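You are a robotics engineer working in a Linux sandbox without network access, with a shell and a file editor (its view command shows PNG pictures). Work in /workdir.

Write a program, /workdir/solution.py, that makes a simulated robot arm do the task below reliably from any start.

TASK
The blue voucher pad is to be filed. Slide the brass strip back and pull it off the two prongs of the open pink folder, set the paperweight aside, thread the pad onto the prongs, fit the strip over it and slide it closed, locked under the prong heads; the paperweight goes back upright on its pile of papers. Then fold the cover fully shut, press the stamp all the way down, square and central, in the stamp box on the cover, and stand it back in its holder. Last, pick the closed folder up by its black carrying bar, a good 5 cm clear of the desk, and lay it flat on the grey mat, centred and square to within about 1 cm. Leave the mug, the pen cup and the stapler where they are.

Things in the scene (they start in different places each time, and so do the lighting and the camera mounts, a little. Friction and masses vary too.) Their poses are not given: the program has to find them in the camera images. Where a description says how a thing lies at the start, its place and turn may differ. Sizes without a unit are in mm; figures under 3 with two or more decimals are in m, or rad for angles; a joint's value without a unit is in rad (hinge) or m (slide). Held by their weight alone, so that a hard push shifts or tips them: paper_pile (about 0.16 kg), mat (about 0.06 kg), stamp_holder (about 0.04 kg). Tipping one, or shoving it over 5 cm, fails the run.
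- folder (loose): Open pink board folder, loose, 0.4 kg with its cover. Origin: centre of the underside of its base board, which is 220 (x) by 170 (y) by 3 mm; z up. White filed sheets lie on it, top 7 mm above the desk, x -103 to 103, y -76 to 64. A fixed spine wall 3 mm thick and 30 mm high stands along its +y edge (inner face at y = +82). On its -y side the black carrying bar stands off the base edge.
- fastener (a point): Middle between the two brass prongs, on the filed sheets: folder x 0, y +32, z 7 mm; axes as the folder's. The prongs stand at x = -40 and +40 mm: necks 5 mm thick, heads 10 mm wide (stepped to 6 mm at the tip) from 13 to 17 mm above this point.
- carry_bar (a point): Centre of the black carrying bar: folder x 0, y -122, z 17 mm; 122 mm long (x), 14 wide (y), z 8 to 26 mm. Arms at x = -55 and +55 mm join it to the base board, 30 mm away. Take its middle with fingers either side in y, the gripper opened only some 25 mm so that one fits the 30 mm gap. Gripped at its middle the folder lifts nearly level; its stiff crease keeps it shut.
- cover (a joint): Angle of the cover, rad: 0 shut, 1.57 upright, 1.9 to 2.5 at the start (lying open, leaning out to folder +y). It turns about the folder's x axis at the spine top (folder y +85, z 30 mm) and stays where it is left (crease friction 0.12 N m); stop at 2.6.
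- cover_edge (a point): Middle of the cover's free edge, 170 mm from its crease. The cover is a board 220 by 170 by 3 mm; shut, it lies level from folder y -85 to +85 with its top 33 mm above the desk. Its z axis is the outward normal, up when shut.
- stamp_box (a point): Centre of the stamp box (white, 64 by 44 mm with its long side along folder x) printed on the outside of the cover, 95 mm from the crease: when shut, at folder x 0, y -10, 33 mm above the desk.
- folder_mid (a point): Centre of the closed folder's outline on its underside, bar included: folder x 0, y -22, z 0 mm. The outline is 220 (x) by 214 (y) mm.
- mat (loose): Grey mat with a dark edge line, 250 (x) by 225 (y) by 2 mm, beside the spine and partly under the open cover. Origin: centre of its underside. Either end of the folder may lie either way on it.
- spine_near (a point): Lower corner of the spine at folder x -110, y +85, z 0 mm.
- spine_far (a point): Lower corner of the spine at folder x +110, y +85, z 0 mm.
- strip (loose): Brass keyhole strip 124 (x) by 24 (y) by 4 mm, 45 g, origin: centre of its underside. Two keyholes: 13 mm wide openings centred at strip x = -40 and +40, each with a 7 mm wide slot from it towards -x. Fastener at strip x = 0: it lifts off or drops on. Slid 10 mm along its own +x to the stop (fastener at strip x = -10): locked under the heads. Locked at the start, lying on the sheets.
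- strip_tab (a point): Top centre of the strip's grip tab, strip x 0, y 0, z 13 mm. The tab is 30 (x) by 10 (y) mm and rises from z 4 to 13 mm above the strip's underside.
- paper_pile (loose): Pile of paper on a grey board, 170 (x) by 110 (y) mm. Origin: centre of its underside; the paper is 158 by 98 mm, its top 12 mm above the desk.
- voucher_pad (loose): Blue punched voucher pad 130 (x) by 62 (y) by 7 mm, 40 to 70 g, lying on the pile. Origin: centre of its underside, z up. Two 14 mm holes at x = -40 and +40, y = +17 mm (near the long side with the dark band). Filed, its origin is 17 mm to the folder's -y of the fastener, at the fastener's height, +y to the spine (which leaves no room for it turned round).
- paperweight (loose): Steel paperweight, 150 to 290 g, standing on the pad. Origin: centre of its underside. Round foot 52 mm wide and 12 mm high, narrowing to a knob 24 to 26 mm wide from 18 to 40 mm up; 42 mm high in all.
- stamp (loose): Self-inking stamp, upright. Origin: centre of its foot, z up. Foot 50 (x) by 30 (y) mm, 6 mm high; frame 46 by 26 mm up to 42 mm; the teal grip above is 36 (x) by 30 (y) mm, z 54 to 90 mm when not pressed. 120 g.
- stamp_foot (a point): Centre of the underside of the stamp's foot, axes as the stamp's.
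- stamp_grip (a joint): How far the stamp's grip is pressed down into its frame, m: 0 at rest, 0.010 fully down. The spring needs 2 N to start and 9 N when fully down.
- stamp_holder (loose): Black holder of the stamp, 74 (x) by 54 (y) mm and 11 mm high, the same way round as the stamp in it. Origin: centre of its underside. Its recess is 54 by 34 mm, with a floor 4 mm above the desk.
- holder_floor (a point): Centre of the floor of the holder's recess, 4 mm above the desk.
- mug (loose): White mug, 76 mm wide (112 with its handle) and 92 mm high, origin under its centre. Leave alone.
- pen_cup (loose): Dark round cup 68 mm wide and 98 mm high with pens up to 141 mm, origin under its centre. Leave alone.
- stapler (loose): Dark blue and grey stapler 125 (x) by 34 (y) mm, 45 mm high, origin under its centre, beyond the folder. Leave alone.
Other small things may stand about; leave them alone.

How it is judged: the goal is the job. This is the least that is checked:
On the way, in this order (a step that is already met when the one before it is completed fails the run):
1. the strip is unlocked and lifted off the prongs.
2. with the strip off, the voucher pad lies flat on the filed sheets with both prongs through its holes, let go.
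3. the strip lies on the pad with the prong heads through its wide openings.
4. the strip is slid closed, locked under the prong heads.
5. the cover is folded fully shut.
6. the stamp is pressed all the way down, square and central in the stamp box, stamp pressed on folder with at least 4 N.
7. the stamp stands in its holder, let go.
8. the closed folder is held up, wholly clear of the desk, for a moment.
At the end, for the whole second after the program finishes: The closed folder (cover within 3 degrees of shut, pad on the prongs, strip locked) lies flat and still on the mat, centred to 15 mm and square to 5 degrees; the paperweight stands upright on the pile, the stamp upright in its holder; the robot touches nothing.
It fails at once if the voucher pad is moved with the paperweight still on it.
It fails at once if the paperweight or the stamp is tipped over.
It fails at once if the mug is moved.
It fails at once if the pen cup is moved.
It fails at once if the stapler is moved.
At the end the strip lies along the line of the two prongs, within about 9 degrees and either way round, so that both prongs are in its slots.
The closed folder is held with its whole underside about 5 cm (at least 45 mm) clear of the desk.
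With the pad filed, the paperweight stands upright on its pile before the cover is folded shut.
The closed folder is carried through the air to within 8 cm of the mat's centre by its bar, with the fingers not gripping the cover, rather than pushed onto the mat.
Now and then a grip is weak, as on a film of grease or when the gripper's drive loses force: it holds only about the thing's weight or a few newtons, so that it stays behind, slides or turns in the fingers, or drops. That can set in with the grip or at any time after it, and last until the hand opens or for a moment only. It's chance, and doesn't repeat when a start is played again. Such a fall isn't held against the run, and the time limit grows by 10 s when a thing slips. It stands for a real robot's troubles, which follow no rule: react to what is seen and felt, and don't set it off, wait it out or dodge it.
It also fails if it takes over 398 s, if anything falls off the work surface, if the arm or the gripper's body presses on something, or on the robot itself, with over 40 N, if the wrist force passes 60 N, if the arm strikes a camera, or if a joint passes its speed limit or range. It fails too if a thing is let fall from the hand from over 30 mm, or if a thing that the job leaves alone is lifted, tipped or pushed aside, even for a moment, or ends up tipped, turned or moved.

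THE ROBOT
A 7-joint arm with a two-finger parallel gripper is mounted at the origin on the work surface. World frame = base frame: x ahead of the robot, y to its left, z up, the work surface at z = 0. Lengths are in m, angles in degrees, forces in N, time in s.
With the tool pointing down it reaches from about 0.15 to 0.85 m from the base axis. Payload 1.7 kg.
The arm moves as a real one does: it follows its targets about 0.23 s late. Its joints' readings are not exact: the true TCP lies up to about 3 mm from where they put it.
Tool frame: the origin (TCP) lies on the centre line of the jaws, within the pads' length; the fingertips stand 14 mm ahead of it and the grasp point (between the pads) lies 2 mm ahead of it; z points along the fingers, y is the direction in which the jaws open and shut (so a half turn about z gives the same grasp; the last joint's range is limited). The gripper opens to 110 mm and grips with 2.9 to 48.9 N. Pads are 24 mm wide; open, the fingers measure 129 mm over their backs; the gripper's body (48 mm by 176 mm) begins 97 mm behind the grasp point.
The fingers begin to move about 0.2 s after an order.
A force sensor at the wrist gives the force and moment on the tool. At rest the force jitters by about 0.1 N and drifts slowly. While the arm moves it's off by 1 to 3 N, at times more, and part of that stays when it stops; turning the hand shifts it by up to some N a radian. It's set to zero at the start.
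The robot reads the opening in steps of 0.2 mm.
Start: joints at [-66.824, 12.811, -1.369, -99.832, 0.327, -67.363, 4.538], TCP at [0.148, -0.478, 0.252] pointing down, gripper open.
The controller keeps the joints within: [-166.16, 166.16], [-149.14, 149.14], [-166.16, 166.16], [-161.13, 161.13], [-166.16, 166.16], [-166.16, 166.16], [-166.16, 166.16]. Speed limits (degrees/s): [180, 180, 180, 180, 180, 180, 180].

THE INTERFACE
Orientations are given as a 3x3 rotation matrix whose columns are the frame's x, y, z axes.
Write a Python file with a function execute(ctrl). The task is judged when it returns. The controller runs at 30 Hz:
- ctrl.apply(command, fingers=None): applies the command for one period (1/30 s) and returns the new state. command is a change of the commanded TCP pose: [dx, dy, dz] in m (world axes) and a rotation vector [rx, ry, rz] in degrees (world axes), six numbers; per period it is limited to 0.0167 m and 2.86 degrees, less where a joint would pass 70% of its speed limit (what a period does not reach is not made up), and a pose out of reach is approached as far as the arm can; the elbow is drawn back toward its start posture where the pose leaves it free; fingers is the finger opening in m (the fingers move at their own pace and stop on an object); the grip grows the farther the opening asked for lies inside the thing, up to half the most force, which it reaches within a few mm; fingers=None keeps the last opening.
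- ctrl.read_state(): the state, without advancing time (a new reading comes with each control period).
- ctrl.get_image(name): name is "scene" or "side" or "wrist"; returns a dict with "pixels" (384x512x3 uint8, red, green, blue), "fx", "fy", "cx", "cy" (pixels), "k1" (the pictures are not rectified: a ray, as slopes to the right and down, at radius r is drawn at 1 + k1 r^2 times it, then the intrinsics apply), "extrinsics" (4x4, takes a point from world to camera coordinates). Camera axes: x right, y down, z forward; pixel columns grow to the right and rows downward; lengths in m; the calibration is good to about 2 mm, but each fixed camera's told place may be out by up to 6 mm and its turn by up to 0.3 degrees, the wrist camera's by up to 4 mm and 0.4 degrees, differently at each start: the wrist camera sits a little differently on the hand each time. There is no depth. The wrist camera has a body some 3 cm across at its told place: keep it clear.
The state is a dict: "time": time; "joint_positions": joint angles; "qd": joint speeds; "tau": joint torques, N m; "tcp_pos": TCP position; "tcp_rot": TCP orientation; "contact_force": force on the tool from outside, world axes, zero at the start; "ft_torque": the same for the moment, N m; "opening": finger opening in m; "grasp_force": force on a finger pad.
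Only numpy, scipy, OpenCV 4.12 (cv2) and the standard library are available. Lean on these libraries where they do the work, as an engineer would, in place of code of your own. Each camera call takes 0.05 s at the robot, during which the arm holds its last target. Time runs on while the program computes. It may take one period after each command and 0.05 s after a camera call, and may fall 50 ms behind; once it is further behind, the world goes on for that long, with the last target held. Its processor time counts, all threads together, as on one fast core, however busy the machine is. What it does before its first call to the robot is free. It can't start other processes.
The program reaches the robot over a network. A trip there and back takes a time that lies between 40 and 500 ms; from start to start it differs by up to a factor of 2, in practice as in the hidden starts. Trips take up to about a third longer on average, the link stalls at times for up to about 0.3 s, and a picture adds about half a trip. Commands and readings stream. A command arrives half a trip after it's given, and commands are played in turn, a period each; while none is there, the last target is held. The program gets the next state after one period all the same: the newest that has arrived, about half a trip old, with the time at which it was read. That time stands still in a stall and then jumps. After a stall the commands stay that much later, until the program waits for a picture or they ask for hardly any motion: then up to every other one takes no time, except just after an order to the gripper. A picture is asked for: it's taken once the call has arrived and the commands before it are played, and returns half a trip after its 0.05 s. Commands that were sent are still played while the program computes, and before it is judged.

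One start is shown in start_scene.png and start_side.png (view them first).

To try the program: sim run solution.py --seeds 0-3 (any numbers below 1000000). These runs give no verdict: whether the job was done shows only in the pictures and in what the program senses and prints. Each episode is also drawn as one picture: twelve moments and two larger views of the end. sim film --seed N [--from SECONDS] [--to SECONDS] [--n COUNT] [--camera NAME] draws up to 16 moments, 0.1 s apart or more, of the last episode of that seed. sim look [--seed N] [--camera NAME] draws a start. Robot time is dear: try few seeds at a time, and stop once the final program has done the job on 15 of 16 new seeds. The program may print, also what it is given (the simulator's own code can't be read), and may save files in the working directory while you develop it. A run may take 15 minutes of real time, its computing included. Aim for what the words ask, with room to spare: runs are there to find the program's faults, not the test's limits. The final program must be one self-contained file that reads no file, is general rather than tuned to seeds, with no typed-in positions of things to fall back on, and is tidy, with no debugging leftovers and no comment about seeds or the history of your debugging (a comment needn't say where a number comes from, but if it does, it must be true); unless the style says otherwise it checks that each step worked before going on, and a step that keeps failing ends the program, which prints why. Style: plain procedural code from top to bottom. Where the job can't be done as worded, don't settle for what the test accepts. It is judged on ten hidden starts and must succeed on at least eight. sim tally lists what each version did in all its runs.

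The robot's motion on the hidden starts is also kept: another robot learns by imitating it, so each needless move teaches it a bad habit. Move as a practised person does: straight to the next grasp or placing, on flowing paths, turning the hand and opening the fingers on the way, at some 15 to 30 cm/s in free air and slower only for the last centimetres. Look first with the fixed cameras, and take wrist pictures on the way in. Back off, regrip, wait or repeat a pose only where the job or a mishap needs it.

View /workdir/start_scene.png

View /workdir/start_side.png

```bash
cd /workdir; ls -la; sim --help; sim run --help; sim film --help; sim look --help; nproc; python3 -c "import cv2,scipy,numpy;print(cv2.__version__,scipy.__version__,numpy.__version__)"; python3 -c "import matplotlib"
```

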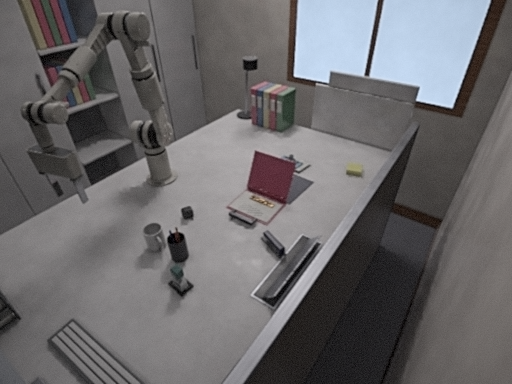

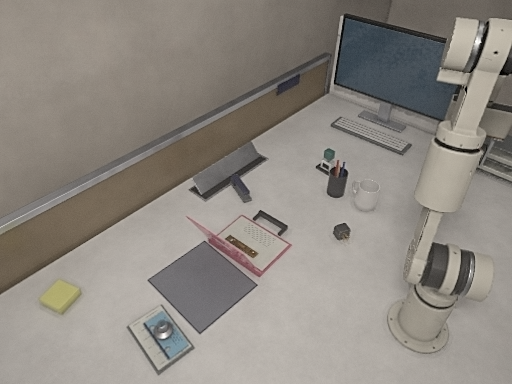

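```text
total 552
drwxr-xr-x  3 agent agent   4096 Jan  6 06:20 .
drwxr-xr-x 23 root  root    4096 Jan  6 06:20 ..
drwxr-xr-x  2 agent agent   4096 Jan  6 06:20 pics
-rw-r--r--  1 agent agent 287181 Jan  1  1970 start_scene.png
-rw-r--r--  1 agent agent 261681 Jan  1  1970 start_side.png
usage: sim [-h] {run,look,film,tally} ...

positional arguments:
  {run,look,film,tally}

options:
  -h, --help            show this help message and exit
usage: sim run [-h] [--seeds SEEDS] [--film] program

positional arguments:
  program

options:
  -h, --help     show this help message and exit
  --seeds SEEDS
  --film
usage: sim film [-h] [--seed SEED] [--from START] [--to STOP] [--n N]
                [--camera CAMERA]

options:
  -h, --help       show this help message and exit
  --seed SEED
  --from START
  --to STOP
  --n N
  --camera CAMERA
usage: sim look [-h] [--seed SEED] [--camera CAMERA]

options:
  -h, --help       show this help message and exit
  --seed SEED
  --camera CAMERA
4
4.12.0 1.16.1 2.3.5
Traceback (most recent call last):
  File "<string>", line 1, in <module>
    import matplotlib
ModuleNotFoundError: No module named 'matplotlib'
```

```bash
cd /workdir; mkdir -p d; cat > probe.py <<'E'
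import numpy as np, cv2, pickle, time
def execute(ctrl):
    s=ctrl.read_state()
    print(s)
    out={'s':s}
    for n in ('scene','side','wrist'):
        im=ctrl.get_image(n); out[n]=im
        print(n,{k:v for k,v in im.items() if k!='pixels'}, np.linalg.inv(im['extrinsics']), ctrl.read_state()['time'])
    k=int(abs(out['scene']['extrinsics'][0][3])*1e6)
    pickle.dump(out,open(f'/workdir/d/start_{k}.pkl','wb'))
    print(k)
E
time sim run probe.py --seeds 0-1; ls pics d; sim look --seed 1 --camera wrist; sim tally
```

```text
seed 0: ran (2.34 s)
  peaks (forces smoothed over 0.04 s; joint_speed as a share of its limit): {'wrist_N': 0.02, 'joint_speed': 0.0}
  printed:
    {'time': 0.0, 'joint_positions': array([-66.8256508 ,  12.8109827 ,  -1.36368751, -99.83460573,
             0.33256784, -67.37035755,   4.54082698]), 'qd': array([-0.07252148, -0.04081855, -0.0722728 , -0.00629282,  0.05439105,
            0.13008927, -0.00089429]), 'tau': array([-2.22129870e-02, -2.11808447e+01, -7.33445346e-01,  1.17806448e+01,
           -4.70009851e-01,  2.14127957e-02,  1.99901599e-02]), 'tcp_pos': array([ 0.14767906, -0.47762144,  0.25244843]), 'tcp_rot': array([[ 2.95303545e-01, -9.55403483e-01, -3.81255114e-06],
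           [-9.55403459e-01, -2.95303539e-01,  2.25885827e-04],
           [-2.16937965e-04, -6.30623609e-05, -9.99999974e-01]]), 'contact_force': array([0., 0., 0.]), 'ft_torque': array([-0.00143347, -0.00092722, -0.00215617]), 'grasp_force': 0.0, 'opening': 0.11039}
    scene {'fx': 303.1773728884043, 'fy': 303.1773728884043, 'cx': 255.01002916463707, 'cy': 194.4934861603688, 'k1': -0.047757479831470565, 'extrinsics': array([[ 8.13772469e-01,  5.81182040e-01,  1.34350947e-03,
            -4.97042573e-01],
           [ 3.57839644e-01, -4.99223697e-01, -7.89130211e-01,
            -1.00943614e-01],
           [-4.57957594e-01,  6.42653201e-01, -6.14224475e-01,
             1.58147381e+00],
           [ 0.00000000e+00,  0.00000000e+00,  0.00000000e+00,
             1.00000000e+00]])} [[ 0.81377247  0.35783964 -0.45795759  1.16484913]
     [ 0.58118204 -0.4992237   0.6426532  -0.77786043]
     [ 0.00134351 -0.78913021 -0.61422447  0.89239004]
     [ 0.          0.          0.          1.        ]] 0.25
    side {'fx': 400.1466578019972, 'fy': 400.1466578019972, 'cx': 255.2179163335687, 'cy': 191.41124969150292, 'k1': 0.01816538734393975, 'extrinsics': array([[-0.72476035, -0.6888775 ,  0.01304692,  0.44403296],
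           [-0.46025671,  0.469966  , -0.75319036,  0.36902773],
           [ 0.51272428, -0.55188744, -0.65767322,  1.06803785],
           [ 0.        ,  0.        ,  0.        ,  1.        ]])} [[-0.72476035 -0.46025671  0.51272428 -0.05594396]
     [-0.6888775   0.469966   -0.55188744  0.72189051]
     [ 0.01304692 -0.75319036 -0.65767322  0.97457476]
     [ 0.          0.          0.          1.        ]] 0.6
    wrist {'fx': 294.0989643321249, 'fy': 294.0989643321249, 'cx': 255.9093234895575, 'cy': 198.75235455861485, 'k1': -0.027711355704808163, 'extrinsics': array([[-9.55368162e-01, -2.95417770e-01, -1.24409033e-04,
             1.54522337e-02],
           [-2.85720451e-01,  9.23900277e-01,  2.54503637e-01,
             4.51401358e-01],
           [-7.50699555e-02,  2.43180218e-01, -9.67071809e-01,
             5.48893054e-01],
           [ 0.00000000e+00,  0.00000000e+00,  0.00000000e+00,
             1.00000000e+00]])} [[-9.55368162e-01 -2.85720451e-01 -7.50699555e-02  1.84942549e-01]
     [-2.95417770e-01  9.23900277e-01  2.43180218e-01 -5.45964908e-01]
     [-1.24409033e-04  2.54503637e-01 -9.67071809e-01  4.15937634e-01]
     [ 0.00000000e+00  0.00000000e+00  0.00000000e+00  1.00000000e+00]] 0.95
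    497042
seed 1: ran (2.45 s)
  peaks (forces smoothed over 0.04 s; joint_speed as a share of its limit): {'wrist_N': 0.02, 'joint_speed': 0.0}
  printed:
    {'time': 0.0, 'joint_positions': array([-66.82372242,  12.81274996,  -1.3663768 , -99.83652522,
             0.33311258, -67.36525689,   4.53701541]), 'qd': array([-0.06147829, -0.01277278,  0.07180717,  0.0590382 ,  0.0638706 ,
            0.07276645,  0.02074134]), 'tau': array([-1.92999241e-02, -2.11591688e+01, -7.23024924e-01,  1.18064476e+01,
           -4.50701186e-01,  2.97378809e-02,  1.96507728e-02]), 'tcp_pos': array([ 0.14767875, -0.47763014,  0.25242085]), 'tcp_rot': array([[ 2.95351859e-01, -9.55388549e-01,  3.10967703e-06],
           [-9.55388529e-01, -2.95351853e-01,  2.01782564e-04],
           [-1.91862302e-04, -6.25678053e-05, -9.99999980e-01]]), 'contact_force': array([0., 0., 0.]), 'ft_torque': array([ 0.00212773, -0.00486815,  0.00144029]), 'grasp_force': 0.0, 'opening': 0.11039}
    scene {'fx': 303.1773728884043, 'fy': 303.1773728884043, 'cx': 255.01002916463707, 'cy': 194.4934861603688, 'k1': -0.047757479831470565, 'extrinsics': array([[ 0.81948075,  0.57305312,  0.00783763, -0.50552747],
           [ 0.34184517, -0.47777948, -0.80923955, -0.08992668],
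           [-0.45999259,  0.66583549, -0.58742653,  1.57096339],
           [ 0.        ,  0.        ,  0.        ,  1.        ]])} [[ 0.81948075  0.34184517 -0.45999259  1.16764255]
     [ 0.57305312 -0.47777948  0.66583549 -0.7992742 ]
     [ 0.00783763 -0.80923955 -0.58742653  0.85401547]
     [ 0.          0.          0.          1.        ]] 0.275
    side {'fx': 400.1466578019972, 'fy': 400.1466578019972, 'cx': 255.2179163335687, 'cy': 191.41124969150292, 'k1': 0.01816538734393975, 'extrinsics': array([[-0.74510538, -0.66674107, -0.0165626 ,  0.46524101],
           [-0.43268914,  0.50214442, -0.74875302,  0.34642928],
           [ 0.50754121, -0.55073345, -0.66264213,  1.08942294],
           [ 0.        ,  0.        ,  0.        ,  1.        ]])} [[-0.74510538 -0.43268914  0.50754121 -0.05637727]
     [-0.66674107  0.50214442 -0.55073345  0.73621941]
     [-0.0165626  -0.74875302 -0.66264213  0.98899311]
     [ 0.          0.          0.          1.        ]] 0.6417
    wrist {'fx': 294.0989643321249, 'fy': 294.0989643321249, 'cx': 255.9093234895575, 'cy': 198.75235455861485, 'k1': -0.027711355704808163, 'extrinsics': array([[-9.55368204e-01, -2.95417634e-01, -1.24378995e-04,
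             1.54562688e-02],
           [-2.85720304e-01,  9.23900293e-01,  2.54503745e-01,
             4.51402538e-01],
           [-7.50699804e-02,  2.43180323e-01, -9.67071780e-01,
             5.48889816e-01],
           [ 0.00000000e+00,  0.00000000e+00,  0.00000000e+00,
             1.00000000e+00]])} [[-9.55368204e-01 -2.85720304e-01 -7.50699804e-02  1.84946446e-01]
     [-2.95417634e-01  9.23900293e-01  2.43180323e-01 -5.45964086e-01]
     [-1.24378995e-04  2.54503745e-01 -9.67071780e-01  4.15934138e-01]
     [ 0.00000000e+00  0.00000000e+00  0.00000000e+00  1.00000000e+00]] 1.0333
    505527
2 run
d:
start_497042.pkl
start_505527.pkl

pics:
picture: /workdir/pics/look_1.png
version 1, probe.py: 2 runs, on seeds 0-1; peak wrist force 0 N, highest fall 0 mm, largest shift of a thing to be left alone 0 mm
The program as it stands hasn't run.

real	0m2.430s
user	0m0.022s
sys	0m0.000s
```

```bash
cd /workdir; cat > probe.py <<'E'
import numpy as np, cv2, pickle, time
def execute(ctrl):
    s=ctrl.read_state()
    out={'s':s}
    for n in ('scene','side','wrist'):
        out[n]=ctrl.get_image(n)
    k=int(abs(out['scene']['extrinsics'][0][3])*1e6)
    pickle.dump(out,open(f'/workdir/d/start_{k}.pkl','wb'))
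    print('KEY',k,ctrl.read_state()['time'])
E
sim run probe.py --seeds 0-15 > o.txt; grep -E 'KEY' o.txt; python3 - <<'E'
import re,os,pickle,cv2,numpy as np
ks=re.findall(r'KEY (\d+)',open('o.txt').read())
for i,k in enumerate(ks): os.rename(f'd/start_{k}.pkl',f'd/s{i}.pkl')
for n in ('scene','side'):
    ims=[pickle.load(open(f'd/s{i}.pkl','rb'))[n]['pixels'][...,::-1] for i in range(12)]
    cv2.imwrite(f'd/{n}.png',np.vstack([np.hstack(ims[r*3:r*3+3]) for r in range(4)]))
E
```

View /workdir/d/side.png

View /workdir/d/scene.png

View /workdir/pics/look_1.png

```text
    KEY 497042 0.95
    KEY 505527 1.0333
    KEY 497252 0.7667
    KEY 494482 1.0583
    KEY 488571 1.1333
    KEY 509349 0.8583
    KEY 503549 1.2917
    KEY 504641 1.025
    KEY 476334 0.925
    KEY 520430 1.0917
    KEY 531136 1.1583
    KEY 476660 0.8917
    KEY 496109 0.8667
    KEY 482985 1.0833
    KEY 516685 0.8
    KEY 519034 1.1583
```

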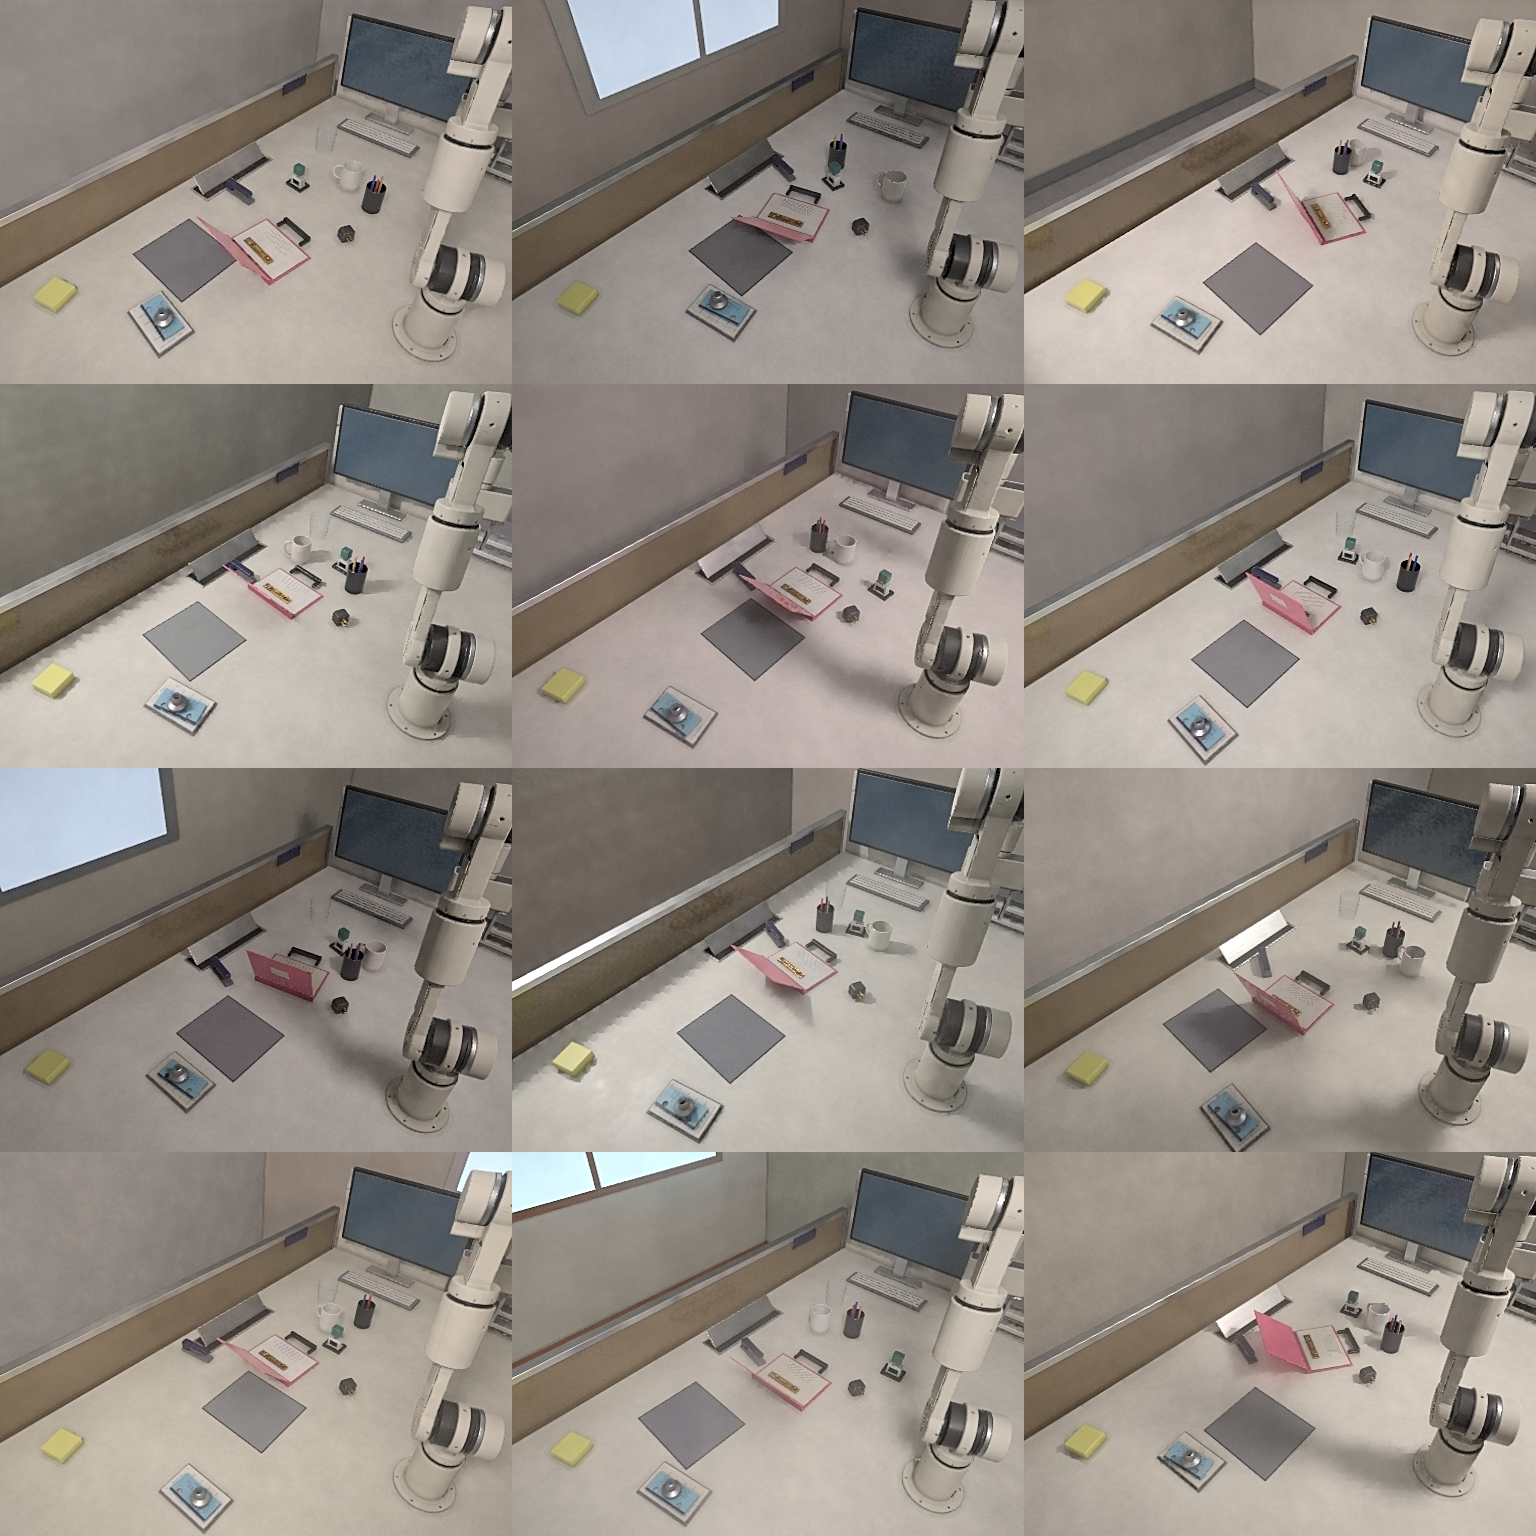

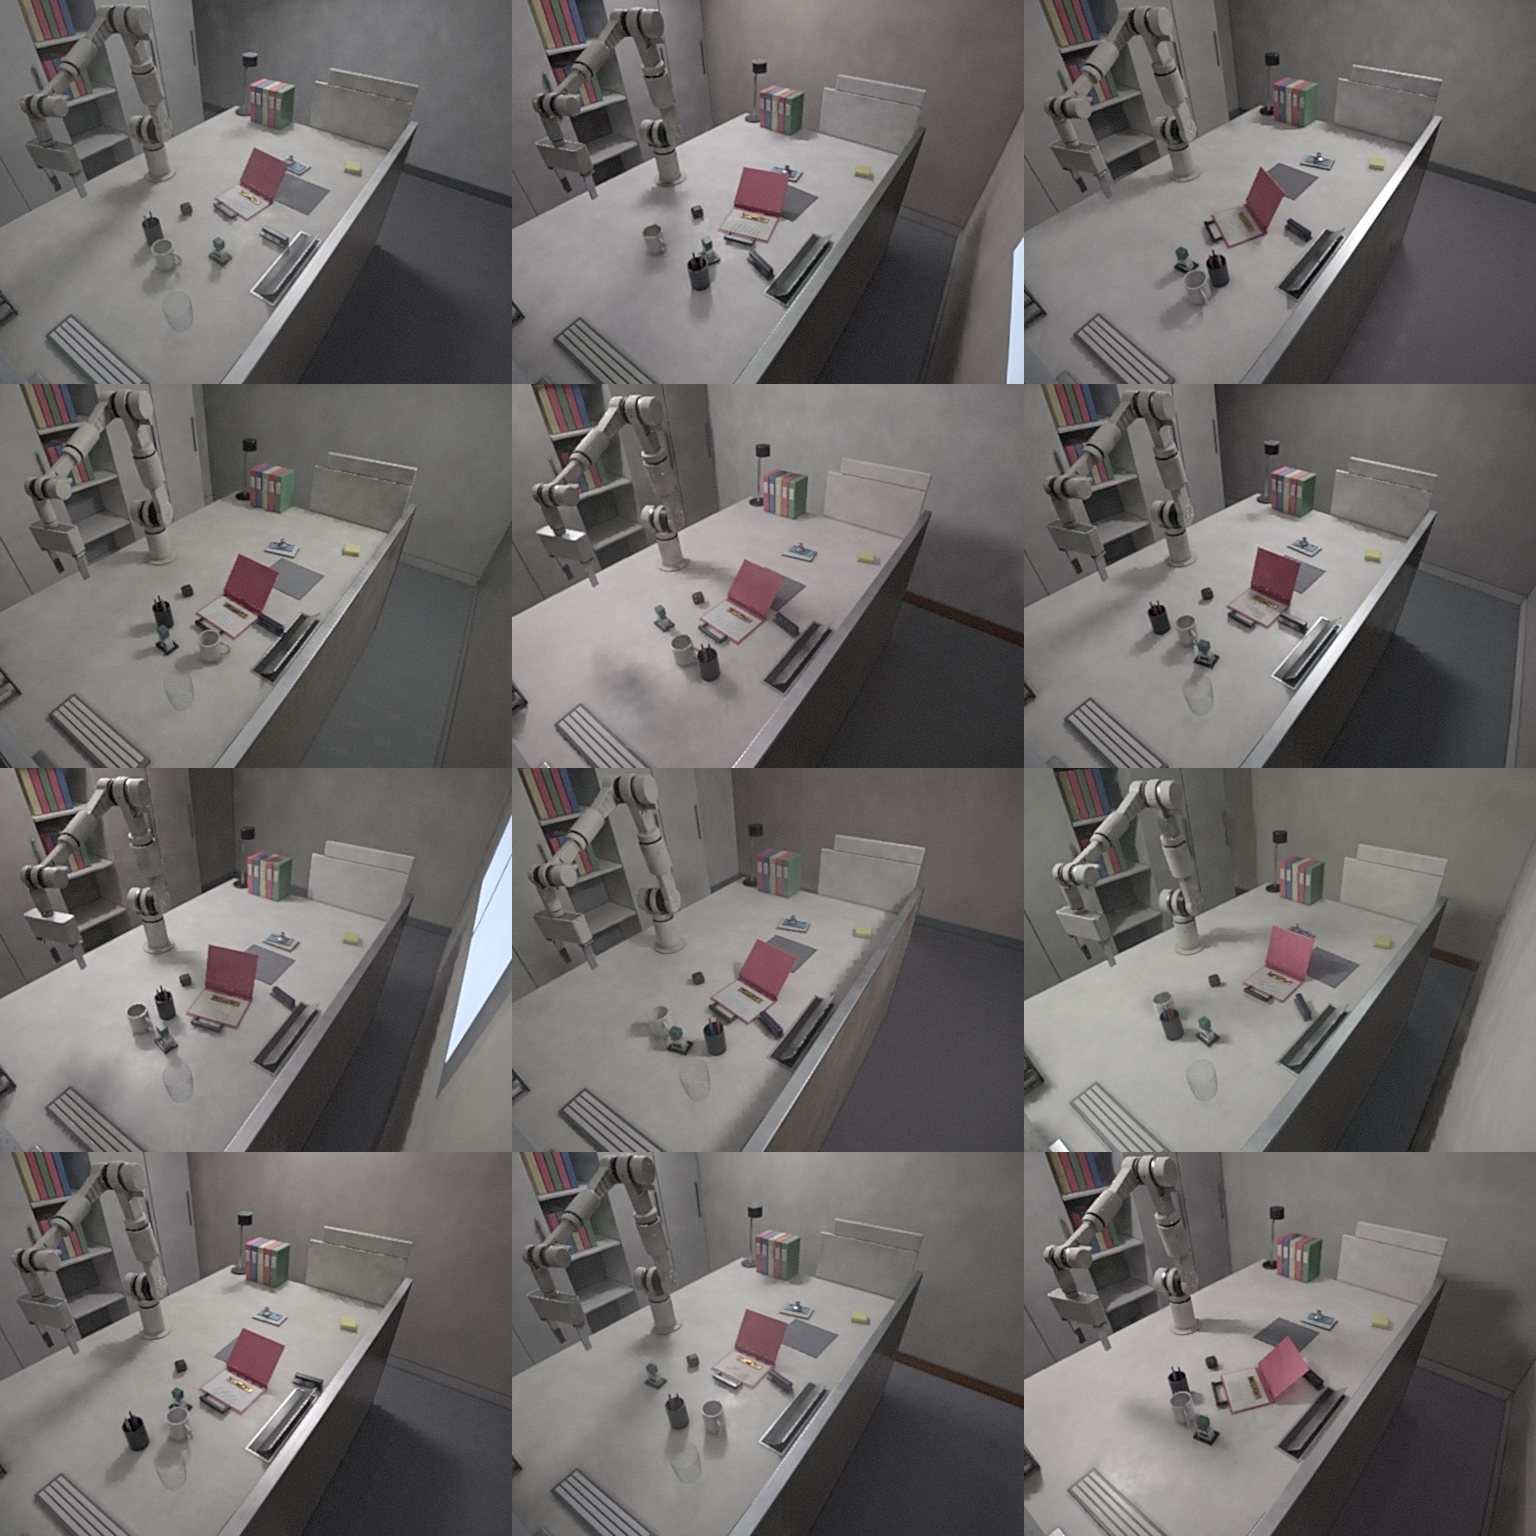

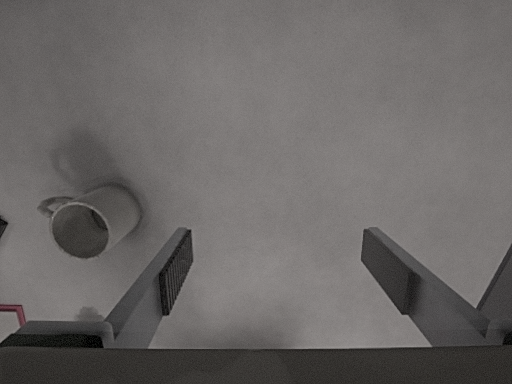

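```bash
cd /workdir; cat > tl.py <<'E'
import numpy as np, cv2, pickle
def proj(im,P):
    E=np.array(im['extrinsics']); c=P@E[:3,:3].T+E[:3,3]
    x=c[...,0]/c[...,2]; y=c[...,1]/c[...,2]; f=1+im['k1']*(x*x+y*y)
    return np.stack([im['fx']*x*f+im['cx'],im['fy']*y*f+im['cy']],-1)
def ortho(im,x0,x1,y0,y1,z,res):
    X,Y=np.meshgrid(np.arange(x0,x1,res),np.arange(y1,y0,-res))
    uv=proj(im,np.stack([X,Y,X*0+z],-1)).astype(np.float32)
    return cv2.remap(im['pixels'],uv[...,0],uv[...,1],cv2.INTER_CUBIC)
E
python3 - <<'E'
from tl import *
rows=[]
for i in range(16):
    d=pickle.load(open(f'd/s{i}.pkl','rb'))
    o=ortho(d['side'],0,0.9,-0.6,0.7,0,0.0025)[...,::-1].copy()
    for x in np.arange(0,.9,.1): cv2.line(o,(int(x/.0025),0),(int(x/.0025),8),(0,0,255))
    for y in np.arange(0,1.3,.1): cv2.line(o,(0,int(y/.0025)),(8 if abs(y-.7)>.01 else 30,int(y/.0025)),(0,0,255))
    rows.append(o)
cv2.imwrite('d/o.png',np.vstack([np.hstack(rows[r*5:r*5+5]) for r in range(3)]))
d=pickle.load(open(f'd/s0.pkl','rb'))
T=np.eye(4);T[:3,:3]=d['s']['tcp_rot'];T[:3,3]=d['s']['tcp_pos']
print(np.linalg.inv(T)@np.linalg.inv(d['wrist']['extrinsics']))
cv2.imwrite('d/a.png',cv2.resize(d['scene']['pixels'][:260,:260,::-1],None,fx=4,fy=4,interpolation=cv2.INTER_CUBIC))
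E
```

View /workdir/d/o.png

View /workdir/d/a.png

```text
[[ 1.19581027e-04 -9.67126994e-01 -2.54293851e-01  7.62641575e-02]
 [ 9.99999991e-01  1.31243526e-04 -2.88962170e-05 -1.54299108e-02]
 [ 6.13207331e-05 -2.54293845e-01  9.67127001e-01 -1.63504777e-01]
 [ 0.00000000e+00  0.00000000e+00  0.00000000e+00  1.00000000e+00]]
```

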